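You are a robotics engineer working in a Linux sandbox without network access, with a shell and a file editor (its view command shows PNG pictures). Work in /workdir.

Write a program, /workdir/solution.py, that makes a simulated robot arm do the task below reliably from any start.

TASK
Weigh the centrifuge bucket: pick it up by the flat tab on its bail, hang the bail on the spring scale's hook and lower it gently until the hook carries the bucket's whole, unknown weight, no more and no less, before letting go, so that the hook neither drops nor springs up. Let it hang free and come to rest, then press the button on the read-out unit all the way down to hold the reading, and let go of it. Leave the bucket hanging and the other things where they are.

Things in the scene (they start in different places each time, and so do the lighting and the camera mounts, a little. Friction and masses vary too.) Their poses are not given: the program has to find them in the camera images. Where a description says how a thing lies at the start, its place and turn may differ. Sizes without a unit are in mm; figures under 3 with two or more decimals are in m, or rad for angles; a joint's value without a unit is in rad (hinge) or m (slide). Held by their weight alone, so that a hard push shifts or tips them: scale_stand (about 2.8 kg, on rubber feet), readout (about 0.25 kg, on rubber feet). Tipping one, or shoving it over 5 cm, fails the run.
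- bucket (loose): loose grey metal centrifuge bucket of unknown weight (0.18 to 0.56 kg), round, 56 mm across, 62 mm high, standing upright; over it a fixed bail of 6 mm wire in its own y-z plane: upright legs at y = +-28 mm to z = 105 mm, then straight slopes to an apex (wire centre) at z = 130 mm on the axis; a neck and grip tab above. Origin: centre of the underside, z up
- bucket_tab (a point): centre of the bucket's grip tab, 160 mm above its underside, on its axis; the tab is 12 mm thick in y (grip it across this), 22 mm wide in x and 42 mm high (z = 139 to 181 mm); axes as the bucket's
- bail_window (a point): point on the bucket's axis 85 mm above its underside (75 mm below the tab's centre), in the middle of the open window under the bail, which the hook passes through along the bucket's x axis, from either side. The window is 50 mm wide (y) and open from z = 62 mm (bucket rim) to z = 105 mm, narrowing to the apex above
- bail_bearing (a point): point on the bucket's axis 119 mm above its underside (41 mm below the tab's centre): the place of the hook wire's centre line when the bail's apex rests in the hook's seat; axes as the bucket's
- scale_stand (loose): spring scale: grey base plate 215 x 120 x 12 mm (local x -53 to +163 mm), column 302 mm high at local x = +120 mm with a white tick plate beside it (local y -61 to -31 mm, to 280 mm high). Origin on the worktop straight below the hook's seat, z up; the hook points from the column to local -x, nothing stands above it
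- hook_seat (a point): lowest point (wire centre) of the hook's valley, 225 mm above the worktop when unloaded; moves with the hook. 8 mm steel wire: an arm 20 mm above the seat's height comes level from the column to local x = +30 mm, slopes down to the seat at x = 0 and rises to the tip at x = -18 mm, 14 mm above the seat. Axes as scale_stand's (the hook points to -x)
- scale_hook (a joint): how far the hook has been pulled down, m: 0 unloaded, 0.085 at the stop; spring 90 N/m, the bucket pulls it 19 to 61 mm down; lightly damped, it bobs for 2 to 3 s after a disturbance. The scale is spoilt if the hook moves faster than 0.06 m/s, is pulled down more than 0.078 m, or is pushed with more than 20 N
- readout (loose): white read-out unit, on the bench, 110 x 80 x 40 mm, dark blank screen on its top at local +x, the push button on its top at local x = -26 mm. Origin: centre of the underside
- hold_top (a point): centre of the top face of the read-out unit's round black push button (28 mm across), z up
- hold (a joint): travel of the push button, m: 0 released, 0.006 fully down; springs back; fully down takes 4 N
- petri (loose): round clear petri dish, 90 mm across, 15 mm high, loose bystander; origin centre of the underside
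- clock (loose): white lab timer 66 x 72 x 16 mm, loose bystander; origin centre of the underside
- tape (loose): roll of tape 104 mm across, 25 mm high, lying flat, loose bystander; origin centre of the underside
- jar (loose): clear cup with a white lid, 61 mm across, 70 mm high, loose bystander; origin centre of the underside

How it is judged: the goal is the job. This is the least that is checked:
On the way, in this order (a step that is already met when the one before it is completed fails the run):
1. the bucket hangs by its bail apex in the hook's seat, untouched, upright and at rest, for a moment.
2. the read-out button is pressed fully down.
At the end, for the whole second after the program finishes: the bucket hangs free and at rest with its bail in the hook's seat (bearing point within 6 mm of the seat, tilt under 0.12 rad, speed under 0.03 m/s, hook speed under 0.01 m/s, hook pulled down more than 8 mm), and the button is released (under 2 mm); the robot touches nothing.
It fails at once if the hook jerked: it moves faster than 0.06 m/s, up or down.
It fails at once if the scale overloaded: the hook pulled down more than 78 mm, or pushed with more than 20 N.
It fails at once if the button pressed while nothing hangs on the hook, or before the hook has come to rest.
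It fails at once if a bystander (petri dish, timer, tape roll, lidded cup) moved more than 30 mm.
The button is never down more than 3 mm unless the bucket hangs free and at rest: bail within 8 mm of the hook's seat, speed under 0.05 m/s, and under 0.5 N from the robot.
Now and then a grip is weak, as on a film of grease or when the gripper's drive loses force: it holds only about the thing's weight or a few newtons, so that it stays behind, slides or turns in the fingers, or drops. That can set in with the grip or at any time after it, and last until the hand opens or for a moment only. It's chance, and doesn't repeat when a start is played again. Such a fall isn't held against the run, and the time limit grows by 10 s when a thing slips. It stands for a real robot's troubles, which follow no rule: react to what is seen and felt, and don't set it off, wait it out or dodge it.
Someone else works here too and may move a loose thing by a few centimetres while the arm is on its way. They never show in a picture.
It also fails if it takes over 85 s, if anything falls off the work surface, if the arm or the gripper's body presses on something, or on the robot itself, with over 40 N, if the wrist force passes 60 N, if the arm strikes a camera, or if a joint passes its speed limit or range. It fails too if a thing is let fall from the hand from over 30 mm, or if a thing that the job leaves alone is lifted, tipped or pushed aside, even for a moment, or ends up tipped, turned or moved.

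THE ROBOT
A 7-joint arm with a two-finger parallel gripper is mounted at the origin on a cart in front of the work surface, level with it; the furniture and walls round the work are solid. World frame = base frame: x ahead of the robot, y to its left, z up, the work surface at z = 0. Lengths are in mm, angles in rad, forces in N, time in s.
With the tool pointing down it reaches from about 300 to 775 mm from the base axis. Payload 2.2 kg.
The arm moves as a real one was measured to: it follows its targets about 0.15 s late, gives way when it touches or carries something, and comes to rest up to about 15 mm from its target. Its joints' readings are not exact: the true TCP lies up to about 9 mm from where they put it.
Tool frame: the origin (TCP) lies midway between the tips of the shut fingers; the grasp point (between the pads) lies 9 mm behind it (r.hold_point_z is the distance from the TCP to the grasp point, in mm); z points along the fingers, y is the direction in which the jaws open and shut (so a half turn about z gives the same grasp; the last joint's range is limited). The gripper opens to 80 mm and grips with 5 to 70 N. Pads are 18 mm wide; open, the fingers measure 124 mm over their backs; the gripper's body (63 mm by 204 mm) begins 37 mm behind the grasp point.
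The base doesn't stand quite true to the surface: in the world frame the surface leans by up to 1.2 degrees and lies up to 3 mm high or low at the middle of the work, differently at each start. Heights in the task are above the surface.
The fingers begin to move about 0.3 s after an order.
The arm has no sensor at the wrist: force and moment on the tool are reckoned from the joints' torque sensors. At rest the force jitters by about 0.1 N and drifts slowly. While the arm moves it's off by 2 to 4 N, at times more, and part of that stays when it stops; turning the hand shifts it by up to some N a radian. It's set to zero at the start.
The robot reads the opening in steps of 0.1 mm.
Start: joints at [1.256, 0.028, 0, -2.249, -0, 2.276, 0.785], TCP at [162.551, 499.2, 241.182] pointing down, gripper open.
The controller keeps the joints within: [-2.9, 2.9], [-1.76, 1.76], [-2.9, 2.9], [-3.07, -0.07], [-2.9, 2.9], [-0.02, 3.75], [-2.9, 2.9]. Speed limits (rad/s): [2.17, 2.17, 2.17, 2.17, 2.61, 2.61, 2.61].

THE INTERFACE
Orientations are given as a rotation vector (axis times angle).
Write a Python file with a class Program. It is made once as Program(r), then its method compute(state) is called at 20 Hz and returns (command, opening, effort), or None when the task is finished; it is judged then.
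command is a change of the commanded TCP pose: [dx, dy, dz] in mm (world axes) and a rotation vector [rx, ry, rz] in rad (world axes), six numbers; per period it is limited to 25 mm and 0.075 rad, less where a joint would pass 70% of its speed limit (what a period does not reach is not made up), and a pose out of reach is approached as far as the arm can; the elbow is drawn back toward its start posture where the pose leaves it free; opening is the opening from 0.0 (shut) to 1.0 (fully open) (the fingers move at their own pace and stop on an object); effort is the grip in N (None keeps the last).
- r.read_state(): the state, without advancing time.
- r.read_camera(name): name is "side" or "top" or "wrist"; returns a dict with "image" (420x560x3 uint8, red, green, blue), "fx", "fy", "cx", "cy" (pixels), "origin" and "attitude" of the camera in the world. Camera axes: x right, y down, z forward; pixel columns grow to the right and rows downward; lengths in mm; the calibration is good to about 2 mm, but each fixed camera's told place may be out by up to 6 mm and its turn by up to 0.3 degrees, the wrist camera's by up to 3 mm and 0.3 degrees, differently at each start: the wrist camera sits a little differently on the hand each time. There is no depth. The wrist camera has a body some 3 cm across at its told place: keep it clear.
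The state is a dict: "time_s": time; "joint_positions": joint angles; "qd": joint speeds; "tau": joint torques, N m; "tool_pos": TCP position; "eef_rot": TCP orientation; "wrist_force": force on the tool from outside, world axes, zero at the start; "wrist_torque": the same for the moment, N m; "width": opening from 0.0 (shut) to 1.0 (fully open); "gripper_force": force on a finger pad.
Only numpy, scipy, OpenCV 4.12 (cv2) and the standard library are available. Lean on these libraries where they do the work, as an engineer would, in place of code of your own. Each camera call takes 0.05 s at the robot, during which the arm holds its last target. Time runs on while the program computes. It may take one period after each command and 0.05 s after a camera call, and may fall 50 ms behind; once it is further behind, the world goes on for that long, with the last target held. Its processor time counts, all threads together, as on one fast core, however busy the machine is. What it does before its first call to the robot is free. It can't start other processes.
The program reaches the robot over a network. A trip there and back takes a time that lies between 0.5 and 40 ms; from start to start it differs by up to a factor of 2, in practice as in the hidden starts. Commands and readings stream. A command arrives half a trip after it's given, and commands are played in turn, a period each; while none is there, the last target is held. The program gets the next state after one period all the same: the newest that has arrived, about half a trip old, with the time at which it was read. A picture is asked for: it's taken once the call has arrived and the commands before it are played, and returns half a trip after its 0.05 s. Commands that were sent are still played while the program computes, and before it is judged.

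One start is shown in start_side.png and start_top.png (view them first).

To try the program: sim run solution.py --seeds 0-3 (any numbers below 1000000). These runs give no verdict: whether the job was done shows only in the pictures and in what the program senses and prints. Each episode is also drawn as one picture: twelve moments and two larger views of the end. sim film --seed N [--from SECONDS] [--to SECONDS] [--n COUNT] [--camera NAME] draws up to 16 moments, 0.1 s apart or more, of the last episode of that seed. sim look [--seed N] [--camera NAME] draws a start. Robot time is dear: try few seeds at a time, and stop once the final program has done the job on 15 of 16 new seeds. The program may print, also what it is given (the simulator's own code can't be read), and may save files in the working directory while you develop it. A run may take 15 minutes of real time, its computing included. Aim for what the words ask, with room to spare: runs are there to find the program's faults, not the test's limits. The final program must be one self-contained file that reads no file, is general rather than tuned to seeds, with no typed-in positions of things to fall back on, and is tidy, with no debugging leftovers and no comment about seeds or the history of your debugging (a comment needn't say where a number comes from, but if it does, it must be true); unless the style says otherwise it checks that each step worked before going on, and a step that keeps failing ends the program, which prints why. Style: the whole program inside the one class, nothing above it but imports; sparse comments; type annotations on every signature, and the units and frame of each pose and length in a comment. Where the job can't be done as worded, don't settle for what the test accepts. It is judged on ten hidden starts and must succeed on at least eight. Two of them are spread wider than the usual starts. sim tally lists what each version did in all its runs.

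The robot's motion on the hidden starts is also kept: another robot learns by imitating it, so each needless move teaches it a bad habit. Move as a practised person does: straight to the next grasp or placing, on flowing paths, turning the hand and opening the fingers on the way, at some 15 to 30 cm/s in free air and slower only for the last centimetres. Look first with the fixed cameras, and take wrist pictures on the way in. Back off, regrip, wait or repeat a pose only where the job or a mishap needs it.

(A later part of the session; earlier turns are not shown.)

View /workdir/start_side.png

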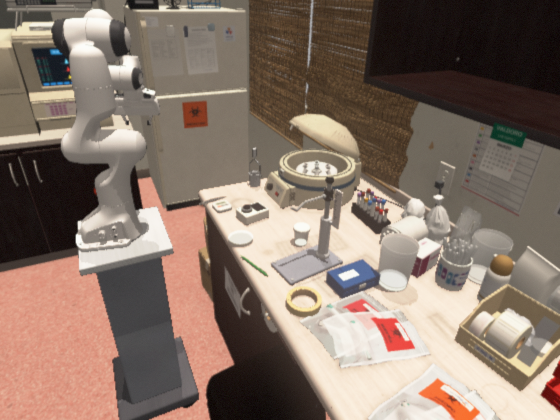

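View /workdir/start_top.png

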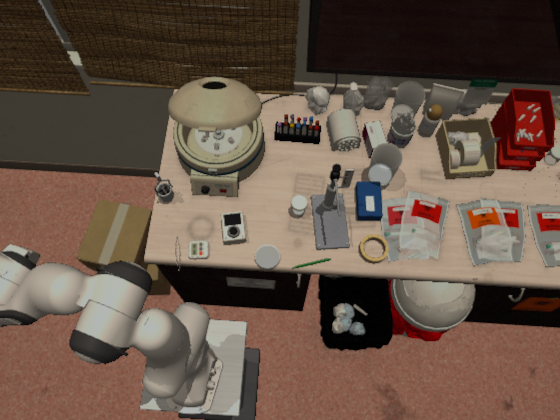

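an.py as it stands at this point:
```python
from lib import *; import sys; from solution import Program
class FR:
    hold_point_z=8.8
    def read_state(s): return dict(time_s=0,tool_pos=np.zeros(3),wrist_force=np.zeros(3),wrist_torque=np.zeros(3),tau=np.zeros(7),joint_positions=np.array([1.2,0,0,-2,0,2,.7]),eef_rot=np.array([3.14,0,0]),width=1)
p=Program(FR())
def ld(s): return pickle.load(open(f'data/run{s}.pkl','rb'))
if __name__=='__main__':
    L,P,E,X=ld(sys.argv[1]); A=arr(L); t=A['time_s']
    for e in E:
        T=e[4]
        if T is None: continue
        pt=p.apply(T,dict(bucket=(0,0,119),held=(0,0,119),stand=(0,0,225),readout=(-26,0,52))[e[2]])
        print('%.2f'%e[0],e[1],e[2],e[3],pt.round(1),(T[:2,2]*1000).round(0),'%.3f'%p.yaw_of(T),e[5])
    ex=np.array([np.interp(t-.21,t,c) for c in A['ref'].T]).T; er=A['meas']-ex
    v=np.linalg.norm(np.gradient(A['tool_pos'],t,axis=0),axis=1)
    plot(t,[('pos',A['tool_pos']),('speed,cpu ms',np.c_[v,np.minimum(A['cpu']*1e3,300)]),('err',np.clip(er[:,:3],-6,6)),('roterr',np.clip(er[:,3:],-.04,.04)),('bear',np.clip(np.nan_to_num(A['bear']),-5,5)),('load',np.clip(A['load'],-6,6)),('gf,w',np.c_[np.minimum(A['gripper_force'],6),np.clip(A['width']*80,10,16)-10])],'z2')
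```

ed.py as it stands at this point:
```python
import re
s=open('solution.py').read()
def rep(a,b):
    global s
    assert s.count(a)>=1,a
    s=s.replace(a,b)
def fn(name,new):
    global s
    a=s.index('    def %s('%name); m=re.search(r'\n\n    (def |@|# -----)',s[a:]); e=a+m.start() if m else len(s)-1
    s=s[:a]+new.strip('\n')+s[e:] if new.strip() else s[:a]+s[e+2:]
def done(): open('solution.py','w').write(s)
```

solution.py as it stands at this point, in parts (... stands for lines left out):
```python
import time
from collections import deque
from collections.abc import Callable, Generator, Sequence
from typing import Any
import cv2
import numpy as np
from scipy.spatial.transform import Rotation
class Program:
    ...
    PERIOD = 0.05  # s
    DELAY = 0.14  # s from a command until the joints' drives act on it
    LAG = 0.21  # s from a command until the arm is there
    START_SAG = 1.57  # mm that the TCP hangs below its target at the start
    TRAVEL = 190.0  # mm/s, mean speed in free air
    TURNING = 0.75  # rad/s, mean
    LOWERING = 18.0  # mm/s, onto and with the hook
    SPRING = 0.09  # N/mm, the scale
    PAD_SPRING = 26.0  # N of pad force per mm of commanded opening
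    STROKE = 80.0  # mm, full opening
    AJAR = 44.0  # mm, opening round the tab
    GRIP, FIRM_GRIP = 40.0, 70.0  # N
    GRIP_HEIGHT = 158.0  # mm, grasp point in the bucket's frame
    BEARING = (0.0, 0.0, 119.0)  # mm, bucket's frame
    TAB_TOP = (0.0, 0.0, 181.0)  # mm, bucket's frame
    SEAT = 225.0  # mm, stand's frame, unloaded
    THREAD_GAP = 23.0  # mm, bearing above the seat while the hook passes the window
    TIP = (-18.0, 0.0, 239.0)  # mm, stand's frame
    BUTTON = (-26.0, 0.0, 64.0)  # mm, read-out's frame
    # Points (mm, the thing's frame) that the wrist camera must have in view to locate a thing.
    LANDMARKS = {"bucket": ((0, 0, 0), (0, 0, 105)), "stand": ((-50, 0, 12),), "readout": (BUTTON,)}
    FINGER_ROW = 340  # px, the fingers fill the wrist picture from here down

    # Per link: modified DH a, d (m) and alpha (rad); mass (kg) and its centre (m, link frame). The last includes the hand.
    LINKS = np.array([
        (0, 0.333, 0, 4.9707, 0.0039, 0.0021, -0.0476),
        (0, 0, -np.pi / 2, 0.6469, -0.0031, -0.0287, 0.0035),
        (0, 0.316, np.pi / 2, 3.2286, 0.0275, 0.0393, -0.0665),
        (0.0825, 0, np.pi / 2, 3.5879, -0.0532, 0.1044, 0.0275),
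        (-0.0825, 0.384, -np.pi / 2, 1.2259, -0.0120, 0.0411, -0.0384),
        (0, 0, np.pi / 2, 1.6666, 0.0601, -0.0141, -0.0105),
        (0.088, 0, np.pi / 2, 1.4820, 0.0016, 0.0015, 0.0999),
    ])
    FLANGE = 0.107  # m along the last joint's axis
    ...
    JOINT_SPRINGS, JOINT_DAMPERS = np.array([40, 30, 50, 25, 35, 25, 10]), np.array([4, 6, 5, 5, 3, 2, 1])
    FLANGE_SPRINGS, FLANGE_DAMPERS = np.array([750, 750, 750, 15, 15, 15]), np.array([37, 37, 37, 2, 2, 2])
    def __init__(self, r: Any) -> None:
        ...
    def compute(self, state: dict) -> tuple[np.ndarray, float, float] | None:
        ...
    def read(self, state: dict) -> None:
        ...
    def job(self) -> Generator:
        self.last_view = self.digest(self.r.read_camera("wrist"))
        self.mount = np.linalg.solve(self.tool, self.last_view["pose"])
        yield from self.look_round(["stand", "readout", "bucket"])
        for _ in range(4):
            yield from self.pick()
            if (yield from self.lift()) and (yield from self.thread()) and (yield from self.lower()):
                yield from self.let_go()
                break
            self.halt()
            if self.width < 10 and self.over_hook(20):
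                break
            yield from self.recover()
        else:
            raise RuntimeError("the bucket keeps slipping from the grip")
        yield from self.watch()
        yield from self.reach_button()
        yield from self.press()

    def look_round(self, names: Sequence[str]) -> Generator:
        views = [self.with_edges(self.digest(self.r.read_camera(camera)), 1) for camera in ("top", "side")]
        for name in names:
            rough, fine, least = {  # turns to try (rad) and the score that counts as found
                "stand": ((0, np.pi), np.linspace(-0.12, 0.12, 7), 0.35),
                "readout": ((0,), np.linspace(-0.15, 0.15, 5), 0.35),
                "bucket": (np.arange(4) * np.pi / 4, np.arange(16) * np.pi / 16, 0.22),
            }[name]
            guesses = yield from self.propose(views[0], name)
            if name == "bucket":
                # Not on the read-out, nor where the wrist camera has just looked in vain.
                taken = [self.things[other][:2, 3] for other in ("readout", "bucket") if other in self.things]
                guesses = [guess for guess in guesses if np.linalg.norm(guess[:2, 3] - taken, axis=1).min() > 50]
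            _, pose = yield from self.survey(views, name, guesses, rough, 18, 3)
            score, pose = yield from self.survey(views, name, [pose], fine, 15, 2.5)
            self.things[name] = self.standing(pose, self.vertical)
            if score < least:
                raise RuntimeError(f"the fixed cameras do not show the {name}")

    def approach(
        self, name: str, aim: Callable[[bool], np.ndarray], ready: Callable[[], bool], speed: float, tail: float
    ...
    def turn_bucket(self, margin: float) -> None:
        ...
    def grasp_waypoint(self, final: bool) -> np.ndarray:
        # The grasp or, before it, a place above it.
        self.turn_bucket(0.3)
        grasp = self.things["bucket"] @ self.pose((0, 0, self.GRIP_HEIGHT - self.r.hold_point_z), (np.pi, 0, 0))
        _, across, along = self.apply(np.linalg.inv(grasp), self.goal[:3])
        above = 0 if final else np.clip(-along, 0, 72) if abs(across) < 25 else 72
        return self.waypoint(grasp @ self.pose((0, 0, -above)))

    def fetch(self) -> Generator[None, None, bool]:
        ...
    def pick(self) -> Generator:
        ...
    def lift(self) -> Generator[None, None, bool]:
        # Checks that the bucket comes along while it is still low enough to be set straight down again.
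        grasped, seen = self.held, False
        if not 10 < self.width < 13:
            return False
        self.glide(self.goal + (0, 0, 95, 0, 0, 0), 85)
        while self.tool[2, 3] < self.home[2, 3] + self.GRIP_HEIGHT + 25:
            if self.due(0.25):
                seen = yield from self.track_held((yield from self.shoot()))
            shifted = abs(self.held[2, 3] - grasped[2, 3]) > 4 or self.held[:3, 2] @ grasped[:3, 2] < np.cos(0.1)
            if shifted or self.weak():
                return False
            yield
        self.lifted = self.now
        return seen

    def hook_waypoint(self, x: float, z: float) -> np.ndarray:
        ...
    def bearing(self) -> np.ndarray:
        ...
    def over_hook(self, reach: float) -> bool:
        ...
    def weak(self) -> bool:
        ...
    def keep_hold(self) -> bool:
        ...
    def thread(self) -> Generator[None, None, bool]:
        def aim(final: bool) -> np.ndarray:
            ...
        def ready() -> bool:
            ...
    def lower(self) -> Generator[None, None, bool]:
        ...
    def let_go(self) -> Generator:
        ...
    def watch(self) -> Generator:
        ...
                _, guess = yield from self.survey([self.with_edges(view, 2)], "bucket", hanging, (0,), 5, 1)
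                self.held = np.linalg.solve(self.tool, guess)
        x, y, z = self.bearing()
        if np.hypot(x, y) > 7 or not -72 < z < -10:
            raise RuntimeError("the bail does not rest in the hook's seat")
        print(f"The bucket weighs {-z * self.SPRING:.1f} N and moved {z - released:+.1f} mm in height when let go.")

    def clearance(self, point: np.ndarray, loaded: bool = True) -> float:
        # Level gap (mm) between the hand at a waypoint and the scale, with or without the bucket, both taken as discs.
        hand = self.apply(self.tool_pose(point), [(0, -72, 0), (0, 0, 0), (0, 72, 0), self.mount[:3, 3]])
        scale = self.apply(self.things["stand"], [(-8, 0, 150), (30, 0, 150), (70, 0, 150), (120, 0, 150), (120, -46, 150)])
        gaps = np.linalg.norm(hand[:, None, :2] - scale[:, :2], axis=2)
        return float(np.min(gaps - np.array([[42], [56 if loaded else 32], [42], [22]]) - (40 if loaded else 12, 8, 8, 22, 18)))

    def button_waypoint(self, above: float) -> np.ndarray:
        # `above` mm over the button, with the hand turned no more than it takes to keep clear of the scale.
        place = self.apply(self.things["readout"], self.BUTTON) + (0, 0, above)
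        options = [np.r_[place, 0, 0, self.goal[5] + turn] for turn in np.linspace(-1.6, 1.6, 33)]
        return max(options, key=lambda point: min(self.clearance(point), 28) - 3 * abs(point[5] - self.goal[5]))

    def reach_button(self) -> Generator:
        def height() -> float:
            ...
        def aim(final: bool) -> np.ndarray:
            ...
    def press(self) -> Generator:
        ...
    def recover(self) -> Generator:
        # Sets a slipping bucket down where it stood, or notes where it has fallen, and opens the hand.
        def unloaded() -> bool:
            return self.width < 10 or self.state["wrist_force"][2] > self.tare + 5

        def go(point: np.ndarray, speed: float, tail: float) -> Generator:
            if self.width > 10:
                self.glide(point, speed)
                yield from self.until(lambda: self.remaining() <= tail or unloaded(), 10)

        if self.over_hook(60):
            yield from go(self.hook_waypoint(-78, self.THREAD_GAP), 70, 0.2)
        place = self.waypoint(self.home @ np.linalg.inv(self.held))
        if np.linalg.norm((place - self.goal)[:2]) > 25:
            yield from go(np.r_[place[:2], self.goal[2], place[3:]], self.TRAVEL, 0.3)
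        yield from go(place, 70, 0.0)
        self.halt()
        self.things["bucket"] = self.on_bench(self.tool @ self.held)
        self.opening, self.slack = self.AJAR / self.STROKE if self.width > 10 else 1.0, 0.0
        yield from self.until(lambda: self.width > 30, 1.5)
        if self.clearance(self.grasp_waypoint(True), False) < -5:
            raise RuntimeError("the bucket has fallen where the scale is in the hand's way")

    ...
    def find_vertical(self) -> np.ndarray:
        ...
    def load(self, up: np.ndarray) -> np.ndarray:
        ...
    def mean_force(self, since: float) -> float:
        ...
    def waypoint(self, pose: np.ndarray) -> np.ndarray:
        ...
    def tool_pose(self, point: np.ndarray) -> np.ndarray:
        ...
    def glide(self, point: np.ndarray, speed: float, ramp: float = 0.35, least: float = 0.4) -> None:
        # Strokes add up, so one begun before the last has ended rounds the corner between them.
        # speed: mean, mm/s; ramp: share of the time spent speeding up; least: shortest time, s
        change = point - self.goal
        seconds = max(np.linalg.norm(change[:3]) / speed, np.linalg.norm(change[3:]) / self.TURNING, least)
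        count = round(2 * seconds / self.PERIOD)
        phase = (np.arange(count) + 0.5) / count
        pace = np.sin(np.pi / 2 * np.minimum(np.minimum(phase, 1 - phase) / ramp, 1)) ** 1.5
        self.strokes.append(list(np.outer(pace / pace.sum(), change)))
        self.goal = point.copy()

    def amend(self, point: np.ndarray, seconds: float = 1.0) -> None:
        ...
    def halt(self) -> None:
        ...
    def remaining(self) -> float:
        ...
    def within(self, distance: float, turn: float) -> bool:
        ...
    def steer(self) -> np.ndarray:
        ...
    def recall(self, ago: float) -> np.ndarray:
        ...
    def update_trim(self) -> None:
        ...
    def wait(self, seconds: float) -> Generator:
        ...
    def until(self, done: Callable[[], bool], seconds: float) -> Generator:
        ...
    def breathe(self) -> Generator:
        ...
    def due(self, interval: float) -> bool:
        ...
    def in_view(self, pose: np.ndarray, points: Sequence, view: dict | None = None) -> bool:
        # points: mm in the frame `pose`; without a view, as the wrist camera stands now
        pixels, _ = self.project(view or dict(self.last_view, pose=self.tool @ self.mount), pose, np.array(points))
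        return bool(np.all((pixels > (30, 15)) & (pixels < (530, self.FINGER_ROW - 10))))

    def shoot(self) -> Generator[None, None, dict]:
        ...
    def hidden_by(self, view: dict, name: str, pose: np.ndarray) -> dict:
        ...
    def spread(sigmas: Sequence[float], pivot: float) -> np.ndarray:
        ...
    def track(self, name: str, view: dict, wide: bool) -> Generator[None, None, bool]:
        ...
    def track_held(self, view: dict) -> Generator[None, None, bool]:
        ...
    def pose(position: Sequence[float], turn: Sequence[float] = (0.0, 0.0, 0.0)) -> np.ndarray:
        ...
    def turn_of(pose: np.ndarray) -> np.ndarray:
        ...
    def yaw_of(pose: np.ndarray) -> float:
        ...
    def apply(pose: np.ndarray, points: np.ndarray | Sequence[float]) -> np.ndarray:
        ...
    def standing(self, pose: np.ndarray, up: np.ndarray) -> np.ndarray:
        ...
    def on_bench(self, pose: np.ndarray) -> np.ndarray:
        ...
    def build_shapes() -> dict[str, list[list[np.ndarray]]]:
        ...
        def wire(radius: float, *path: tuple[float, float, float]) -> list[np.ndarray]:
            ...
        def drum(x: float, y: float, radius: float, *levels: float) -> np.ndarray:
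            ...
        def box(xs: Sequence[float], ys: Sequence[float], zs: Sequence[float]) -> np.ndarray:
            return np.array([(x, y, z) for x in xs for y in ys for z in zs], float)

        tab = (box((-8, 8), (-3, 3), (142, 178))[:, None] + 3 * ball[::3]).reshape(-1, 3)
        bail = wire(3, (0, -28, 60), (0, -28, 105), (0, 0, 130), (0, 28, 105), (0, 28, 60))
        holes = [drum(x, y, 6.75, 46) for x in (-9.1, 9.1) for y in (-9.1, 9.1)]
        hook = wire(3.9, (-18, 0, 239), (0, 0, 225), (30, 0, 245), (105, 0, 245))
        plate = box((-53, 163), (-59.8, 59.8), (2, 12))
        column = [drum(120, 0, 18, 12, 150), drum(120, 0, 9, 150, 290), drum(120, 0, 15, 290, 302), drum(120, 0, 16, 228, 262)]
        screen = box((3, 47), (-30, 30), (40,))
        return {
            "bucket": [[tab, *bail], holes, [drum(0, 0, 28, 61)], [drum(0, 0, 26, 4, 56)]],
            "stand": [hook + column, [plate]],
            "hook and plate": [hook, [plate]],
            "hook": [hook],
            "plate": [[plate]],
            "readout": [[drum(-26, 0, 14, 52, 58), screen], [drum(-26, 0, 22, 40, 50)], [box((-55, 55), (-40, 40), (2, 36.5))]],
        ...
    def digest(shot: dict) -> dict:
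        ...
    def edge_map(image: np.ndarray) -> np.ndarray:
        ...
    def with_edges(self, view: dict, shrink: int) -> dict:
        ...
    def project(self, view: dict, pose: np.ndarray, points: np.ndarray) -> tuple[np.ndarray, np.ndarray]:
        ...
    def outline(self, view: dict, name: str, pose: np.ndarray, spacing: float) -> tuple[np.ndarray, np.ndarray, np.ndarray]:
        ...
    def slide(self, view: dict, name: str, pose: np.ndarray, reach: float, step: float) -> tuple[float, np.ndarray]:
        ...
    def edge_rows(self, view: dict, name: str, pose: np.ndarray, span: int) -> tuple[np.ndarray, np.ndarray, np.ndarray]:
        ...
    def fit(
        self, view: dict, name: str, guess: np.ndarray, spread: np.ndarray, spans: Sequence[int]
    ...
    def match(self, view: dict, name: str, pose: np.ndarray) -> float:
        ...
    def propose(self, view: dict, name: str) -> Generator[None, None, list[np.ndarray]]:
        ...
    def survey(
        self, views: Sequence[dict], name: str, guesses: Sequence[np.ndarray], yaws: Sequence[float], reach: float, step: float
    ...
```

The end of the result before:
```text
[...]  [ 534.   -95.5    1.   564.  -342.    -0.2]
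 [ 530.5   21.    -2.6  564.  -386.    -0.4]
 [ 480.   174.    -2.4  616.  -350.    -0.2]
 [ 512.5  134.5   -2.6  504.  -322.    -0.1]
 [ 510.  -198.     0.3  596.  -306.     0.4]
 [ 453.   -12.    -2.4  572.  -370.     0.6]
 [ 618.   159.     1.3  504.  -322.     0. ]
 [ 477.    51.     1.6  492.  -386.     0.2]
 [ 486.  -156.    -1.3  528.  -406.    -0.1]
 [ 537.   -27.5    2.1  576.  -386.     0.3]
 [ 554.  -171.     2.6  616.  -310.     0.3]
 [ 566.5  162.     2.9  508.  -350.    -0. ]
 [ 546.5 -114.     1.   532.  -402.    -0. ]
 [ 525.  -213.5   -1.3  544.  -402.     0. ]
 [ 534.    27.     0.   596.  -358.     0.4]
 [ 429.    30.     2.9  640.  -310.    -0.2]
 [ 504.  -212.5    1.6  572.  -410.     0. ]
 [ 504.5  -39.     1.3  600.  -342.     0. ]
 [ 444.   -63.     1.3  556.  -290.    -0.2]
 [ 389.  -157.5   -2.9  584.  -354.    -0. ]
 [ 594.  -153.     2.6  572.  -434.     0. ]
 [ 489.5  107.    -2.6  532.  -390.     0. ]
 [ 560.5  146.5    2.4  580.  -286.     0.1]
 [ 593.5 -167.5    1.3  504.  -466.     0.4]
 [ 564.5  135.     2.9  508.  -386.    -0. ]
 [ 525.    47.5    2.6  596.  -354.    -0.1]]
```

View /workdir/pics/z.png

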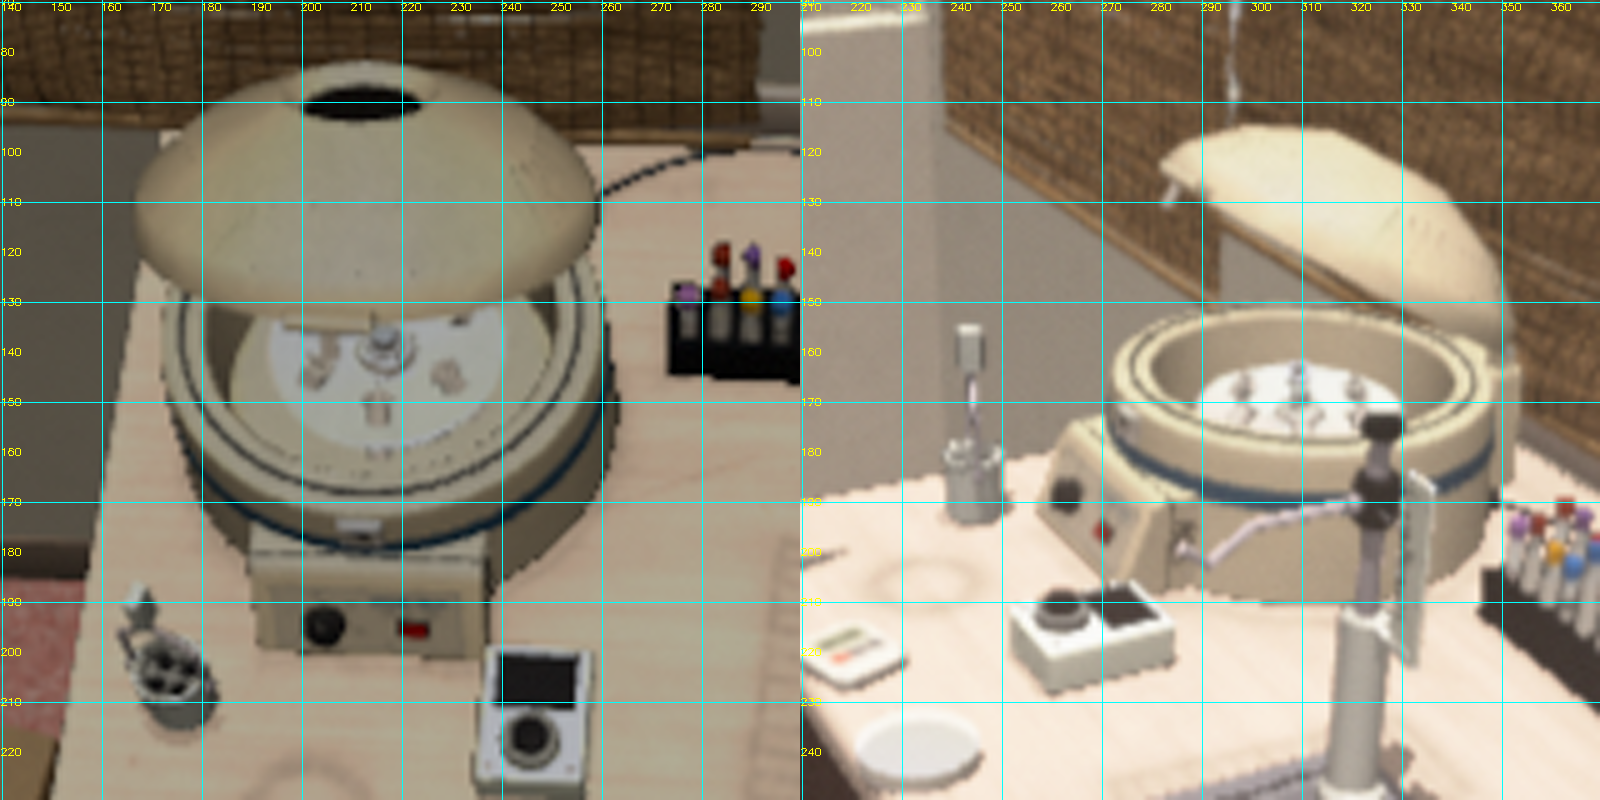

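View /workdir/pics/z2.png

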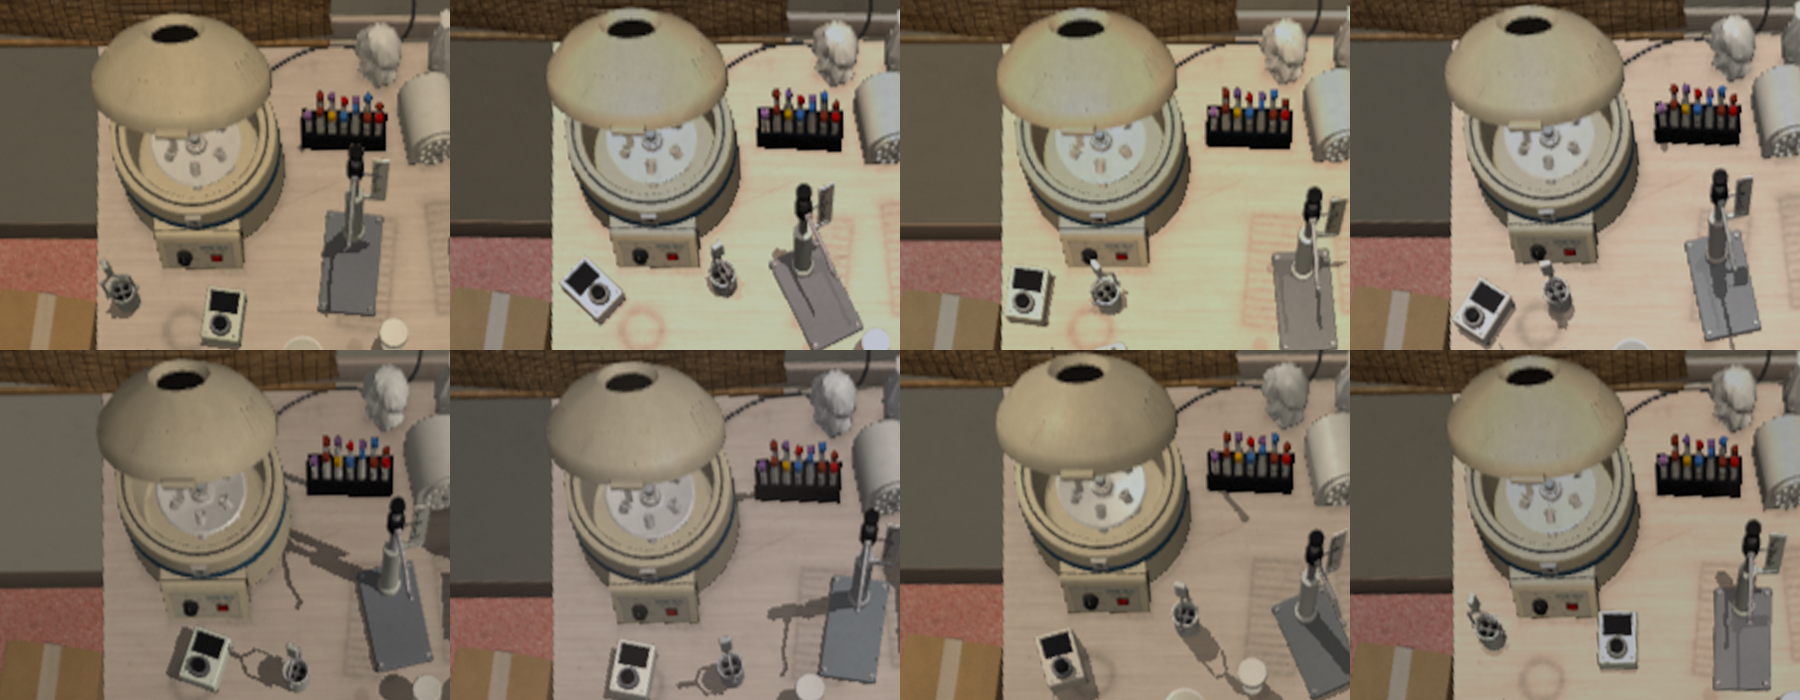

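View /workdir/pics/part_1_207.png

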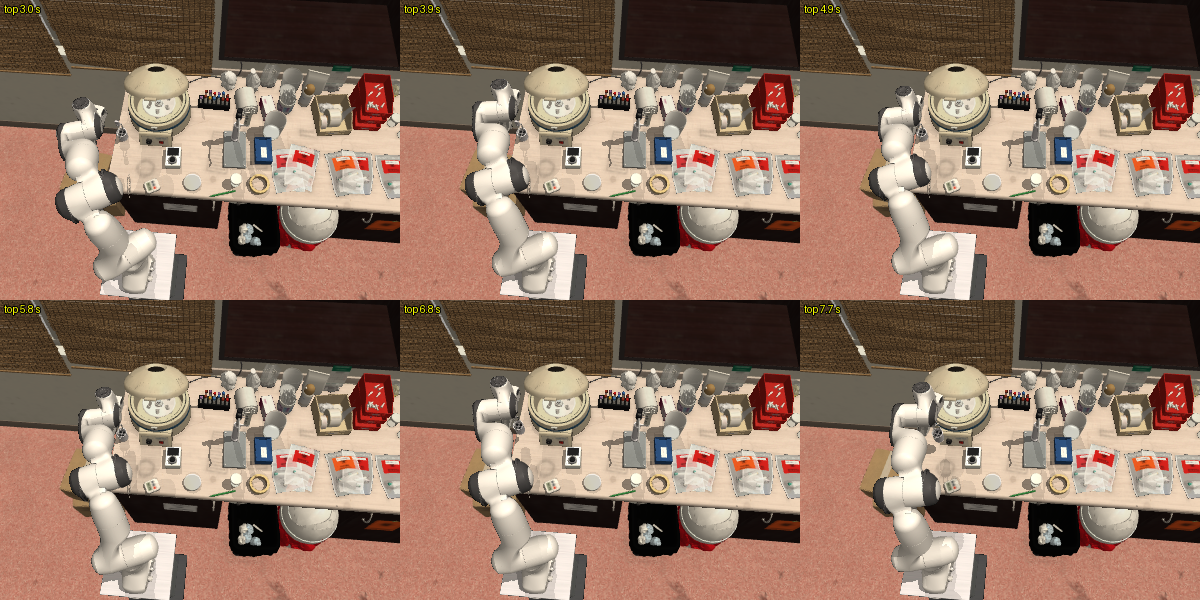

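```bash
cd /workdir && cat > t21.py <<'E'
from an import *
d=load(46)
def tri(a,b):
    A=np.zeros((3,3));B=np.zeros(3)
    for c,uv in (('top',a),('side',b)):
        o=d[c]['origin']; r=back(d[c],uv,0)-o; r/=np.linalg.norm(r); M=np.eye(3)-np.outer(r,r); A+=M;B+=M@o
    X=np.linalg.solve(A,B); return X.round(),(proj(d['top'],X)-a).round(1)
for n,a,b in (('lid front',(208,133),(282,123)),('latch',(205,135),(283,130)),('rim front',(211,173),(273,171)),('console tl',(190,180),(264,174)),('console tr',(237,181),(283,189)),('console bl',(191,200),(257,191)),('rotor',(216,137),(309,164))): print(n,tri(a,b))
for n,uv,z in (('rimL',(173,138),150),('rimR',(257,138),150),('lidL',(167,112),240),('lidR',(259,112),240),('rack',(275,145),0),('beaker',(385,172),0)): print(n,back(d['top'],uv,z).round())
E
python3 t21.py
```

```text
lid front (array([669., -11., 359.]), array([-0.8,  2.5]))
latch (array([683.,   4., 325.]), array([-0.8,  2.5]))
rim front (array([637.,  -3., 159.]), array([-0.5,  1.8]))
console tl (array([633.,  77., 111.]), array([-0.3,  1.2]))
console tr (array([635., -92., 118.]), array([-0.3,  1.1]))
console bl (array([596.,  79.,  33.]), array([ 0. , -0.2]))
rotor (array([797.,  -7., 158.]), array([ 0.2, -0.7]))
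rimL [786. 151. 150.]
rimR [ 803. -155.  150.]
lidL [835. 163. 240.]
lidR [ 854. -161.  240.]
rack [ 871. -218.    0.]
beaker [ 772. -651.    0.]
```

```bash
cd /workdir && cat > kin.py <<'E'
from an import *
import importlib,solution
from scipy.spatial import cKDTree
MOUNT=ld(100)[3]['mount']; S0=load(1)['state']; VIEW=p.digest(ld(100)[1][0])
a=np.linspace(0,2*np.pi,240); t=np.radians(35)
lid=np.vstack([np.c_[798+r*np.cos(a)*np.cos(t)+h*np.sin(t),r*np.sin(a),255-r*np.cos(a)*np.sin(t)+h*np.cos(t)] for r,h in ((162,-8),(162,5),(150,25),(120,50),(140,-8))]+[np.c_[np.full(9,672),np.linspace(-10,45,9),np.full(9,322)]])
rim=np.vstack([np.c_[795+160*np.cos(a),160*np.sin(a),0*a+z] for z in range(0,170,20)])
con=np.array([(x,y,z) for y in range(-92,90,6) for x,z in [(595,0),(595,30),(608,60),(620,88),(633,116),(650,118)]])
CEN=np.vstack([lid,rim,con]); 
def line(*P,n=25): return np.vstack([np.linspace(a,b,n) for a,b in zip(P,P[1:])])
STAND=np.vstack([line((-18,0,239),(0,0,225),(30,0,245),(105,0,245))]+[line((120+15*np.cos(k),15*np.sin(k),0),(120+15*np.cos(k),15*np.sin(k),302)) for k in np.arange(8)*.785]+[line((120,y,140),(120,y,280)) for y in (-31,-46,-61)])
def box(Q,c,h): d=abs(Q-c)-h; return (np.linalg.norm(np.maximum(d,0),axis=1)+np.minimum(d.max(1),0)).min()
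def cyl(Q,r,z0,z1): d=np.c_[np.hypot(Q[:,0],Q[:,1])-r,abs(Q[:,2]-(z0+z1)/2)-abs(z1-z0)/2]; return (np.linalg.norm(np.maximum(d,0),axis=1)+np.minimum(d.max(1),0)).min()
def gap(T,pts,w):
    Q=p.apply(np.linalg.inv(T),pts)
    return min(box(Q,(0,0,-75),(32,102,29)),box(Q,(0,0,-23),(10,w/2+22,23)),cyl(Q,50,-104,-320),np.linalg.norm(Q-MOUNT[:3,3],axis=1).min()-18)
def simulate(B,S,RO):
    st=dict(S0); T=p.pose(st['tool_pos'],st['eef_rot']); 
    class F:
        hold_point_z=8.8
        def read_state(_): return st
        def read_camera(_,n): return ld100
    class Q(solution.Program):
        tag='pick'
        def digest(s,shot): return dict(VIEW,pose=s.tool@MOUNT,screen=np.zeros((1,1)))
        def look_round(s,n): s.things.update(bucket=B.copy(),stand=S,readout=RO,centrifuge=p.pose((795,0,0))); s.vertical=np.array([0,0,1.]); s.trimming=False; yield
        def update_trim(s): pass
        def hidden_by(s,v,*a): return v
        def track(s,*a): return True; yield
        def track_held(s,*a): s.tag='carry' if s.tag=='pick' else s.tag; return True; yield
        def lower(s): s.tag='lower'; s.glide(s.hook_waypoint(0,-40),60); yield from s.wait(1.5); return True
        def let_go(s): s.opening=.55; yield from s.wait(.5)
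        def watch(s): s.tag='button'; yield
        def press(s): s.glide(s.goal-(0,0,22,0,0,0),60); yield from s.wait(1)
    q=Q(F()); Ts=[T]*3; out={}; path=[]; w=80.; SP=p.apply(S,STAND)
    for k in range(900):
        r=q.compute(st)
        if r is None: break
        T=T.copy(); T[:3,:3]=p.pose((0,0,0),r[0][3:])[:3,:3]@T[:3,:3]; T[:3,3]+=r[0][:3]; Ts.append(T); C=Ts[-3]
        w+=np.clip(max(r[1]*80,12 if q.tag!='button' else 0)-w,-5,5)
        st=dict(st,time_s=st['time_s']+.05,tool_pos=C[:3,3],eef_rot=p.turn_of(C),width=w/80,gripper_force=40.)
        path.append(C[:3,3])
        if k%2: continue
        g=gap(C,CEN,w)
        if q.tag=='carry': g=min(g,cyl(p.apply(np.linalg.inv(C@q.held),CEN),30,0,110)+10)
        out['c '+q.tag]=min(out.get('c '+q.tag,999),g)
        if q.tag in('pick','button'): out['s '+q.tag]=min(out.get('s '+q.tag,999),gap(C,SP if q.tag=='pick' else SP[75:],w))
        if q.tag=='carry': out['s carry']=min(out.get('s carry',999),gap(C,SP[75:],w),cyl(p.apply(np.linalg.inv(C@q.held),SP),28,0,62))
    return out,np.array(path)
ld100=None
def layout(rng):
    while True:
        S=p.pose((rng.uniform(480,660),rng.uniform(-470,-245),0),(0,0,rng.uniform(-.6,.6)))
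        b,r=rng.uniform((390,-230),(640,200),(2,2)); PL=p.apply(S,line((-53,0,0),(163,0,0)))[:,:2]
        low=CEN[CEN[:,2]<60,:2]; d=lambda x,Q:np.linalg.norm(Q-x,axis=1).min()
        if d(b,low)>50 and d(r,low)>60 and d(b,PL)>130 and d(r,PL)>135 and np.linalg.norm(b-r)>120 and not any(x[0]>595 and abs(x[1])<95 for x in (b,r)):
            return p.pose((*b,0),(0,0,rng.uniform(-3.14,3.14))),S,p.pose((*r,0),(0,0,rng.uniform(-.8,.8)))
def one(i):
    Ly=layout(np.random.default_rng(i)); return Ly,*simulate(*Ly)
if __name__=='__main__':
    from multiprocessing import Pool
    Rs=Pool().map(one,range(int(sys.argv[1])))
    for k in sorted(Rs[0][1]):
        g=np.array([r[1].get(k,999) for r in Rs]); print(k,'<0: %d  <10: %d  <20: %d'%((g<0).sum(),(g<10).sum(),(g<20).sum()))
        for i in np.argsort(g)[:4]:
            if g[i]<15: print('    ',i,round(g[i]),*[np.r_[T[:2,3],p.yaw_of(T)].round(1) for T in Rs[i][0]])
    im=np.full((1100,1500,3),255,np.uint8); f=lambda P:np.c_[(560-P[:,1])*1.4,(900-P[:,0])*1.4].astype(np.int32)
    for u in f(CEN): cv2.circle(im,tuple(u),1,(0,0,0))
    for k,r in enumerate(Rs[:25]): cv2.polylines(im,[f(r[2])],False,COL[k%7],1,cv2.LINE_AA)
    save(im)
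E
nproc; python3 -c "
from an import *
print(ld(100)[3]['mount'].round(2))"; time python3 kin.py 400
```

```text
4
[[ -0.    -0.94  -0.34  72.37]
 [  1.    -0.    -0.   -13.57]
 [  0.    -0.34   0.94 -92.24]
 [  0.     0.     0.     1.  ]]
c button <0: 20  <10: 28  <20: 41
     101 -18 [ 537.8 -103.4   -0.9] [ 649.8 -389.1    0.3] [620.7 143.8   0.8]
     131 -16 [ 427.3 -194.8    0.5] [ 596.4 -334.7    0. ] [636.4 153.8   0.2]
     116 -15 [ 469.2 -153.4   -3. ] [ 578.5 -399.6    0. ] [628.1 174.3  -0.4]
     273 -14 [504.4 -84.9   0.2] [ 620.7 -444.    -0.2] [621.7 150.   -0.4]
c carry <0: 31  <10: 40  <20: 59
     354 -28 [629.6 133.2   1.1] [ 591.5 -431.7   -0.4] [493.3 125.1   0.6]
     125 -27 [634.  183.2   1.7] [ 590.3 -322.8   -0.6] [510.2 151.9   0.5]
     168 -21 [628.  198.7   2.1] [ 519.  -452.3   -0.6] [ 618.7 -210.7    0.7]
     112 -21 [592.8 192.7  -1.1] [ 657.2 -355.4   -0.4] [ 581.2 -182.3   -0.4]
c lower <0: 0  <10: 0  <20: 0
c pick <0: 18  <10: 28  <20: 35
     304 -15 [ 639.7 -151.6    1.4] [ 550.  -462.5    0.1] [396.  -31.5  -0.2]
     354 -12 [629.6 133.2   1.1] [ 591.5 -431.7   -0.4] [493.3 125.1   0.6]
     295 -9 [ 616.1 -141.4    1.8] [ 505.4 -455.5    0.6] [470.1 -43.6  -0.4]
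     139 -8 [ 635.3 -189.3    1.8] [ 510.9 -407.5    0.2] [ 508.9 -218.3   -0.3]
s button <0: 0  <10: 0  <20: 400
s carry <0: 0  <10: 4  <20: 9
     295 2 [ 616.1 -141.4    1.8] [ 505.4 -455.5    0.6] [470.1 -43.6  -0.4]
     145 2 [ 631.1 -217.9   -2.4] [ 521.7 -363.8    0.1] [ 390.6 -214.4    0.5]
     267 8 [ 561.7 -158.6    2.3] [ 543.1 -345.7    0.6] [391.2 144.5  -0.2]
     70 8 [ 633.4 -205.     2.8] [ 492.8 -352.1    0. ] [529.  -61.4   0.2]
s pick <0: 0  <10: 0  <20: 0

real	0m43.184s
user	2m41.269s
sys	0m0.624s
```

```bash
cd /workdir && cat > e4.py <<'E'
from ed import *
rep('''    FINGER_ROW''','''    BERTH = 285.0  # mm that travel keeps the TCP from the centrifuge's axis: its open lid plus half the hand
    FINGER_ROW''')
rep('''["stand", "readout", "bucket"]''','''["centrifuge", "stand", "readout", "bucket"]''')
rep('''                "stand": ((0, np.pi), np''','''                "centrifuge": ((0,), (0,), 0.3),
                "stand": ((0, np.pi), np''')
rep('''            "hook": [hook],
''','''            "hook": [hook],
            "centrifuge": [[drum(0, 0, 127, 160)], [drum(0, 0, 150, 160)]],
''')
rep('''        self.strokes.append(list(np.outer(pace / pace.sum(), change)))
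        self.goal = point.copy()
''','''        share = np.r_[0, np.cumsum(pace)] / pace.sum()
        path = np.outer(share, change)
        if np.linalg.norm(change[:2]) > 80:
            path[:, :2] += np.outer(4 * share * (1 - share), self.bow(self.goal[:2], point[:2]))
        self.strokes.append(list(np.diff(path, axis=0)))
        self.goal = point.copy()

    def bow(self, start: np.ndarray, end: np.ndarray) -> np.ndarray:
        # The least sideways bulge (mm, world x and y) that takes a stroke between two places round the centrifuge.
        start, end = start - self.things["centrifuge"][:2, 3], end - self.things["centrifuge"][:2, 3]
        share, length = np.linspace(0.05, 0.95, 19), np.linalg.norm(end - start)
        side = (end - start)[::-1] * (1, -1) / length
        side *= -np.sign(side @ self.things["centrifuge"][:2, 3])
        # From an end that lies within the berth, the stroke need only draw away.
        berth = np.minimum(np.linalg.norm(start) + 0.4 * length * share, np.linalg.norm(end) + 0.4 * length * (1 - share))
        for size in range(0, 160, 4):
            places = start + np.outer(share, end - start) + np.outer(4 * share * (1 - share), size * side)
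            if np.all(np.linalg.norm(places, axis=1) >= np.minimum(berth, self.BERTH)):
                break
        return size * side
''')
fn('clearance','''
    def clearance(self, point: np.ndarray, loaded: bool = True) -> float:
        # Level gap (mm) from the hand at a waypoint to the scale, with or without the bucket, and to the centrifuge.
        # All are taken as discs.
        hand = self.apply(self.tool_pose(point), [(0, -72, 0), (0, 0, 0), (0, 72, 0), self.mount[:3, 3]])
        scale = self.apply(self.things["stand"], [(-8, 0, 150), (30, 0, 150), (70, 0, 150), (120, 0, 150), (120, -46, 150)])
        gaps = np.linalg.norm(hand[:, None, :2] - np.r_[scale[:, :2], [self.things["centrifuge"][:2, 3]]], axis=2)
        return float(np.min(gaps - np.array([[42], [56 if loaded else 32], [42], [22]]) - (40 if loaded else 12, 8, 8, 22, 18, 165)))
''')
rep("to keep clear of the scale.","to keep clear of its neighbours.")
rep("where the scale is in the hand's way","where there is no room for the hand")
done()
E
python3 e4.py; time python3 kin.py 400
```

View /workdir/pics/z.png

```text
c button <0: 1  <10: 8  <20: 26
     131 -1 [ 427.3 -194.8    0.5] [ 596.4 -334.7    0. ] [636.4 153.8   0.2]
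     101 1 [ 537.8 -103.4   -0.9] [ 649.8 -389.1    0.3] [620.7 143.8   0.8]
     298 1 [ 626.4 -151.7   -2.8] [ 577.2 -408.6   -0.3] [631.4 180.9   0.6]
     107 5 [570.5 151.3  -1.3] [ 646.8 -352.    -0.3] [ 610.7 -183.1    0.1]
c carry <0: 16  <10: 26  <20: 38
     354 -19 [629.6 133.2   1.1] [ 591.5 -431.7   -0.4] [493.3 125.1   0.6]
     304 -11 [ 639.7 -151.6    1.4] [ 550.  -462.5    0.1] [396.  -31.5  -0.2]
     295 -11 [ 616.1 -141.4    1.8] [ 505.4 -455.5    0.6] [470.1 -43.6  -0.4]
     103 -9 [605.  138.7   1. ] [ 536.3 -419.5   -0.4] [ 415.9 -105.7    0.3]
c lower <0: 0  <10: 0  <20: 0
c pick <0: 14  <10: 24  <20: 32
     354 -12 [629.6 133.2   1.1] [ 591.5 -431.7   -0.4] [493.3 125.1   0.6]
     304 -11 [ 639.7 -151.6    1.4] [ 550.  -462.5    0.1] [396.  -31.5  -0.2]
     295 -7 [ 616.1 -141.4    1.8] [ 505.4 -455.5    0.6] [470.1 -43.6  -0.4]
     132 -6 [636.7 185.9   0.6] [ 649.3 -251.7   -0.3] [441.7 194.3  -0.5]
s button <0: 0  <10: 0  <20: 400
s carry <0: 0  <10: 4  <20: 9
     145 1 [ 631.1 -217.9   -2.4] [ 521.7 -363.8    0.1] [ 390.6 -214.4    0.5]
     295 2 [ 616.1 -141.4    1.8] [ 505.4 -455.5    0.6] [470.1 -43.6  -0.4]
     267 8 [ 561.7 -158.6    2.3] [ 543.1 -345.7    0.6] [391.2 144.5  -0.2]
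     70 8 [ 633.4 -205.     2.8] [ 492.8 -352.1    0. ] [529.  -61.4   0.2]
s pick <0: 0  <10: 0  <20: 0

real	0m45.060s
user	2m51.541s
sys	0m0.684s
```

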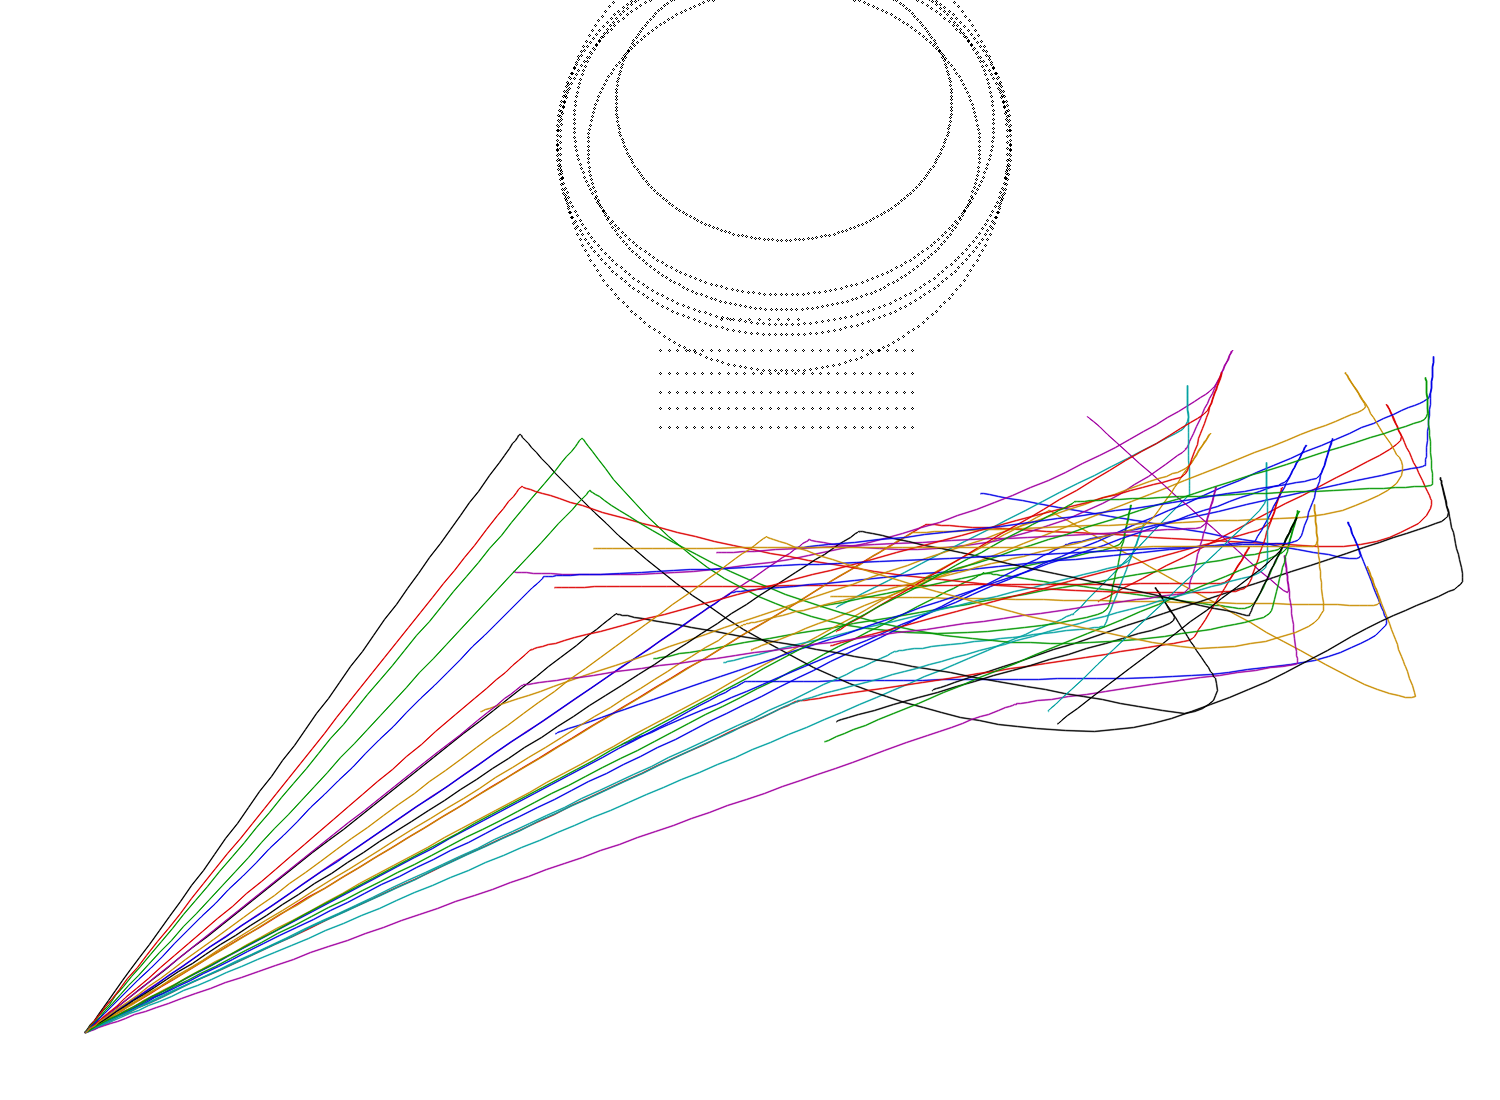

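```bash
cd /workdir && cat > e5.py <<'E'
from ed import *
rep('''        return self.waypoint(grasp @ self.pose((0, 0, -above)))
''','''        return self.raised(self.waypoint(grasp), above)
''')
rep("self.glide(self.goal + (0, 0, 95, 0, 0, 0), 85)","self.glide(self.raised(self.goal, 95), 85)")
rep('''        place = self.apply(self.things["readout"], self.BUTTON) + (0, 0, above)
        options = [np.r_[place, 0, 0, self.goal[5] + turn] for turn in np.linspace(-1.6, 1.6, 33)]
        return max(options, key=lambda point: min(self.clearance(point), 28) - 3 * abs(point[5] - self.goal[5]))
''','''        place = self.apply(self.things["readout"], self.BUTTON) + (0, 0, 12)
        options = [np.r_[place, 0, 0, self.goal[5] + turn] for turn in np.linspace(-1.6, 1.6, 33)]
        best = max(options, key=lambda point: min(self.clearance(point), 28) - 3 * abs(point[5] - self.goal[5]))
        return self.raised(best, above - 12)
''')
rep('''    def bow(self''','''    def raised(self, point: np.ndarray, height: float) -> np.ndarray:
        # The waypoint `height` mm higher, slanting out from under the centrifuge's lid where that is near.
        out = point[:2] - self.things["centrifuge"][:2, 3]
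        slant = np.clip((self.BERTH - np.linalg.norm(out)) / 90, 0, 0.55) * out / np.linalg.norm(out)
        return point + np.r_[slant * min(height, 95), height, 0, 0, 0]

    def bow(self''')
rep("0.4 * length","0.2 * length")
done()
E
python3 e5.py; time python3 kin.py 400
```

View /workdir/pics/z.png

```text
c button <0: 1  <10: 8  <20: 26
     131 -1 [ 427.3 -194.8    0.5] [ 596.4 -334.7    0. ] [636.4 153.8   0.2]
     101 1 [ 537.8 -103.4   -0.9] [ 649.8 -389.1    0.3] [620.7 143.8   0.8]
     298 1 [ 626.4 -151.7   -2.8] [ 577.2 -408.6   -0.3] [631.4 180.9   0.6]
     107 5 [570.5 151.3  -1.3] [ 646.8 -352.    -0.3] [ 610.7 -183.1    0.1]
c carry <0: 0  <10: 3  <20: 13
     354 2 [629.6 133.2   1.1] [ 591.5 -431.7   -0.4] [493.3 125.1   0.6]
     304 7 [ 639.7 -151.6    1.4] [ 550.  -462.5    0.1] [396.  -31.5  -0.2]
     342 9 [ 633.2 -141.6   -0.5] [ 607.6 -339.6    0.4] [496.7 -64.8  -0.2]
     132 11 [636.7 185.9   0.6] [ 649.3 -251.7   -0.3] [441.7 194.3  -0.5]
c lower <0: 0  <10: 0  <20: 0
c pick <0: 0  <10: 4  <20: 14
     354 2 [629.6 133.2   1.1] [ 591.5 -431.7   -0.4] [493.3 125.1   0.6]
     342 5 [ 633.2 -141.6   -0.5] [ 607.6 -339.6    0.4] [496.7 -64.8  -0.2]
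     304 5 [ 639.7 -151.6    1.4] [ 550.  -462.5    0.1] [396.  -31.5  -0.2]
     391 8 [636.3 144.9  -2.8] [ 509.4 -300.5    0.2] [393.3 197.4  -0.1]
s button <0: 0  <10: 0  <20: 400
s carry <0: 2  <10: 5  <20: 9
     126 -2 [ 634.8 -177.1    2.8] [ 481.1 -258.1   -0.5] [415.7 121.3   0. ]
     145 0 [ 631.1 -217.9   -2.4] [ 521.7 -363.8    0.1] [ 390.6 -214.4    0.5]
     70 1 [ 633.4 -205.     2.8] [ 492.8 -352.1    0. ] [529.  -61.4   0.2]
     295 7 [ 616.1 -141.4    1.8] [ 505.4 -455.5    0.6] [470.1 -43.6  -0.4]
s pick <0: 0  <10: 2  <20: 2
     126 1 [ 634.8 -177.1    2.8] [ 481.1 -258.1   -0.5] [415.7 121.3   0. ]
     70 10 [ 633.4 -205.     2.8] [ 492.8 -352.1    0. ] [529.  -61.4   0.2]

real	0m42.758s
user	2m41.644s
sys	0m0.695s
```

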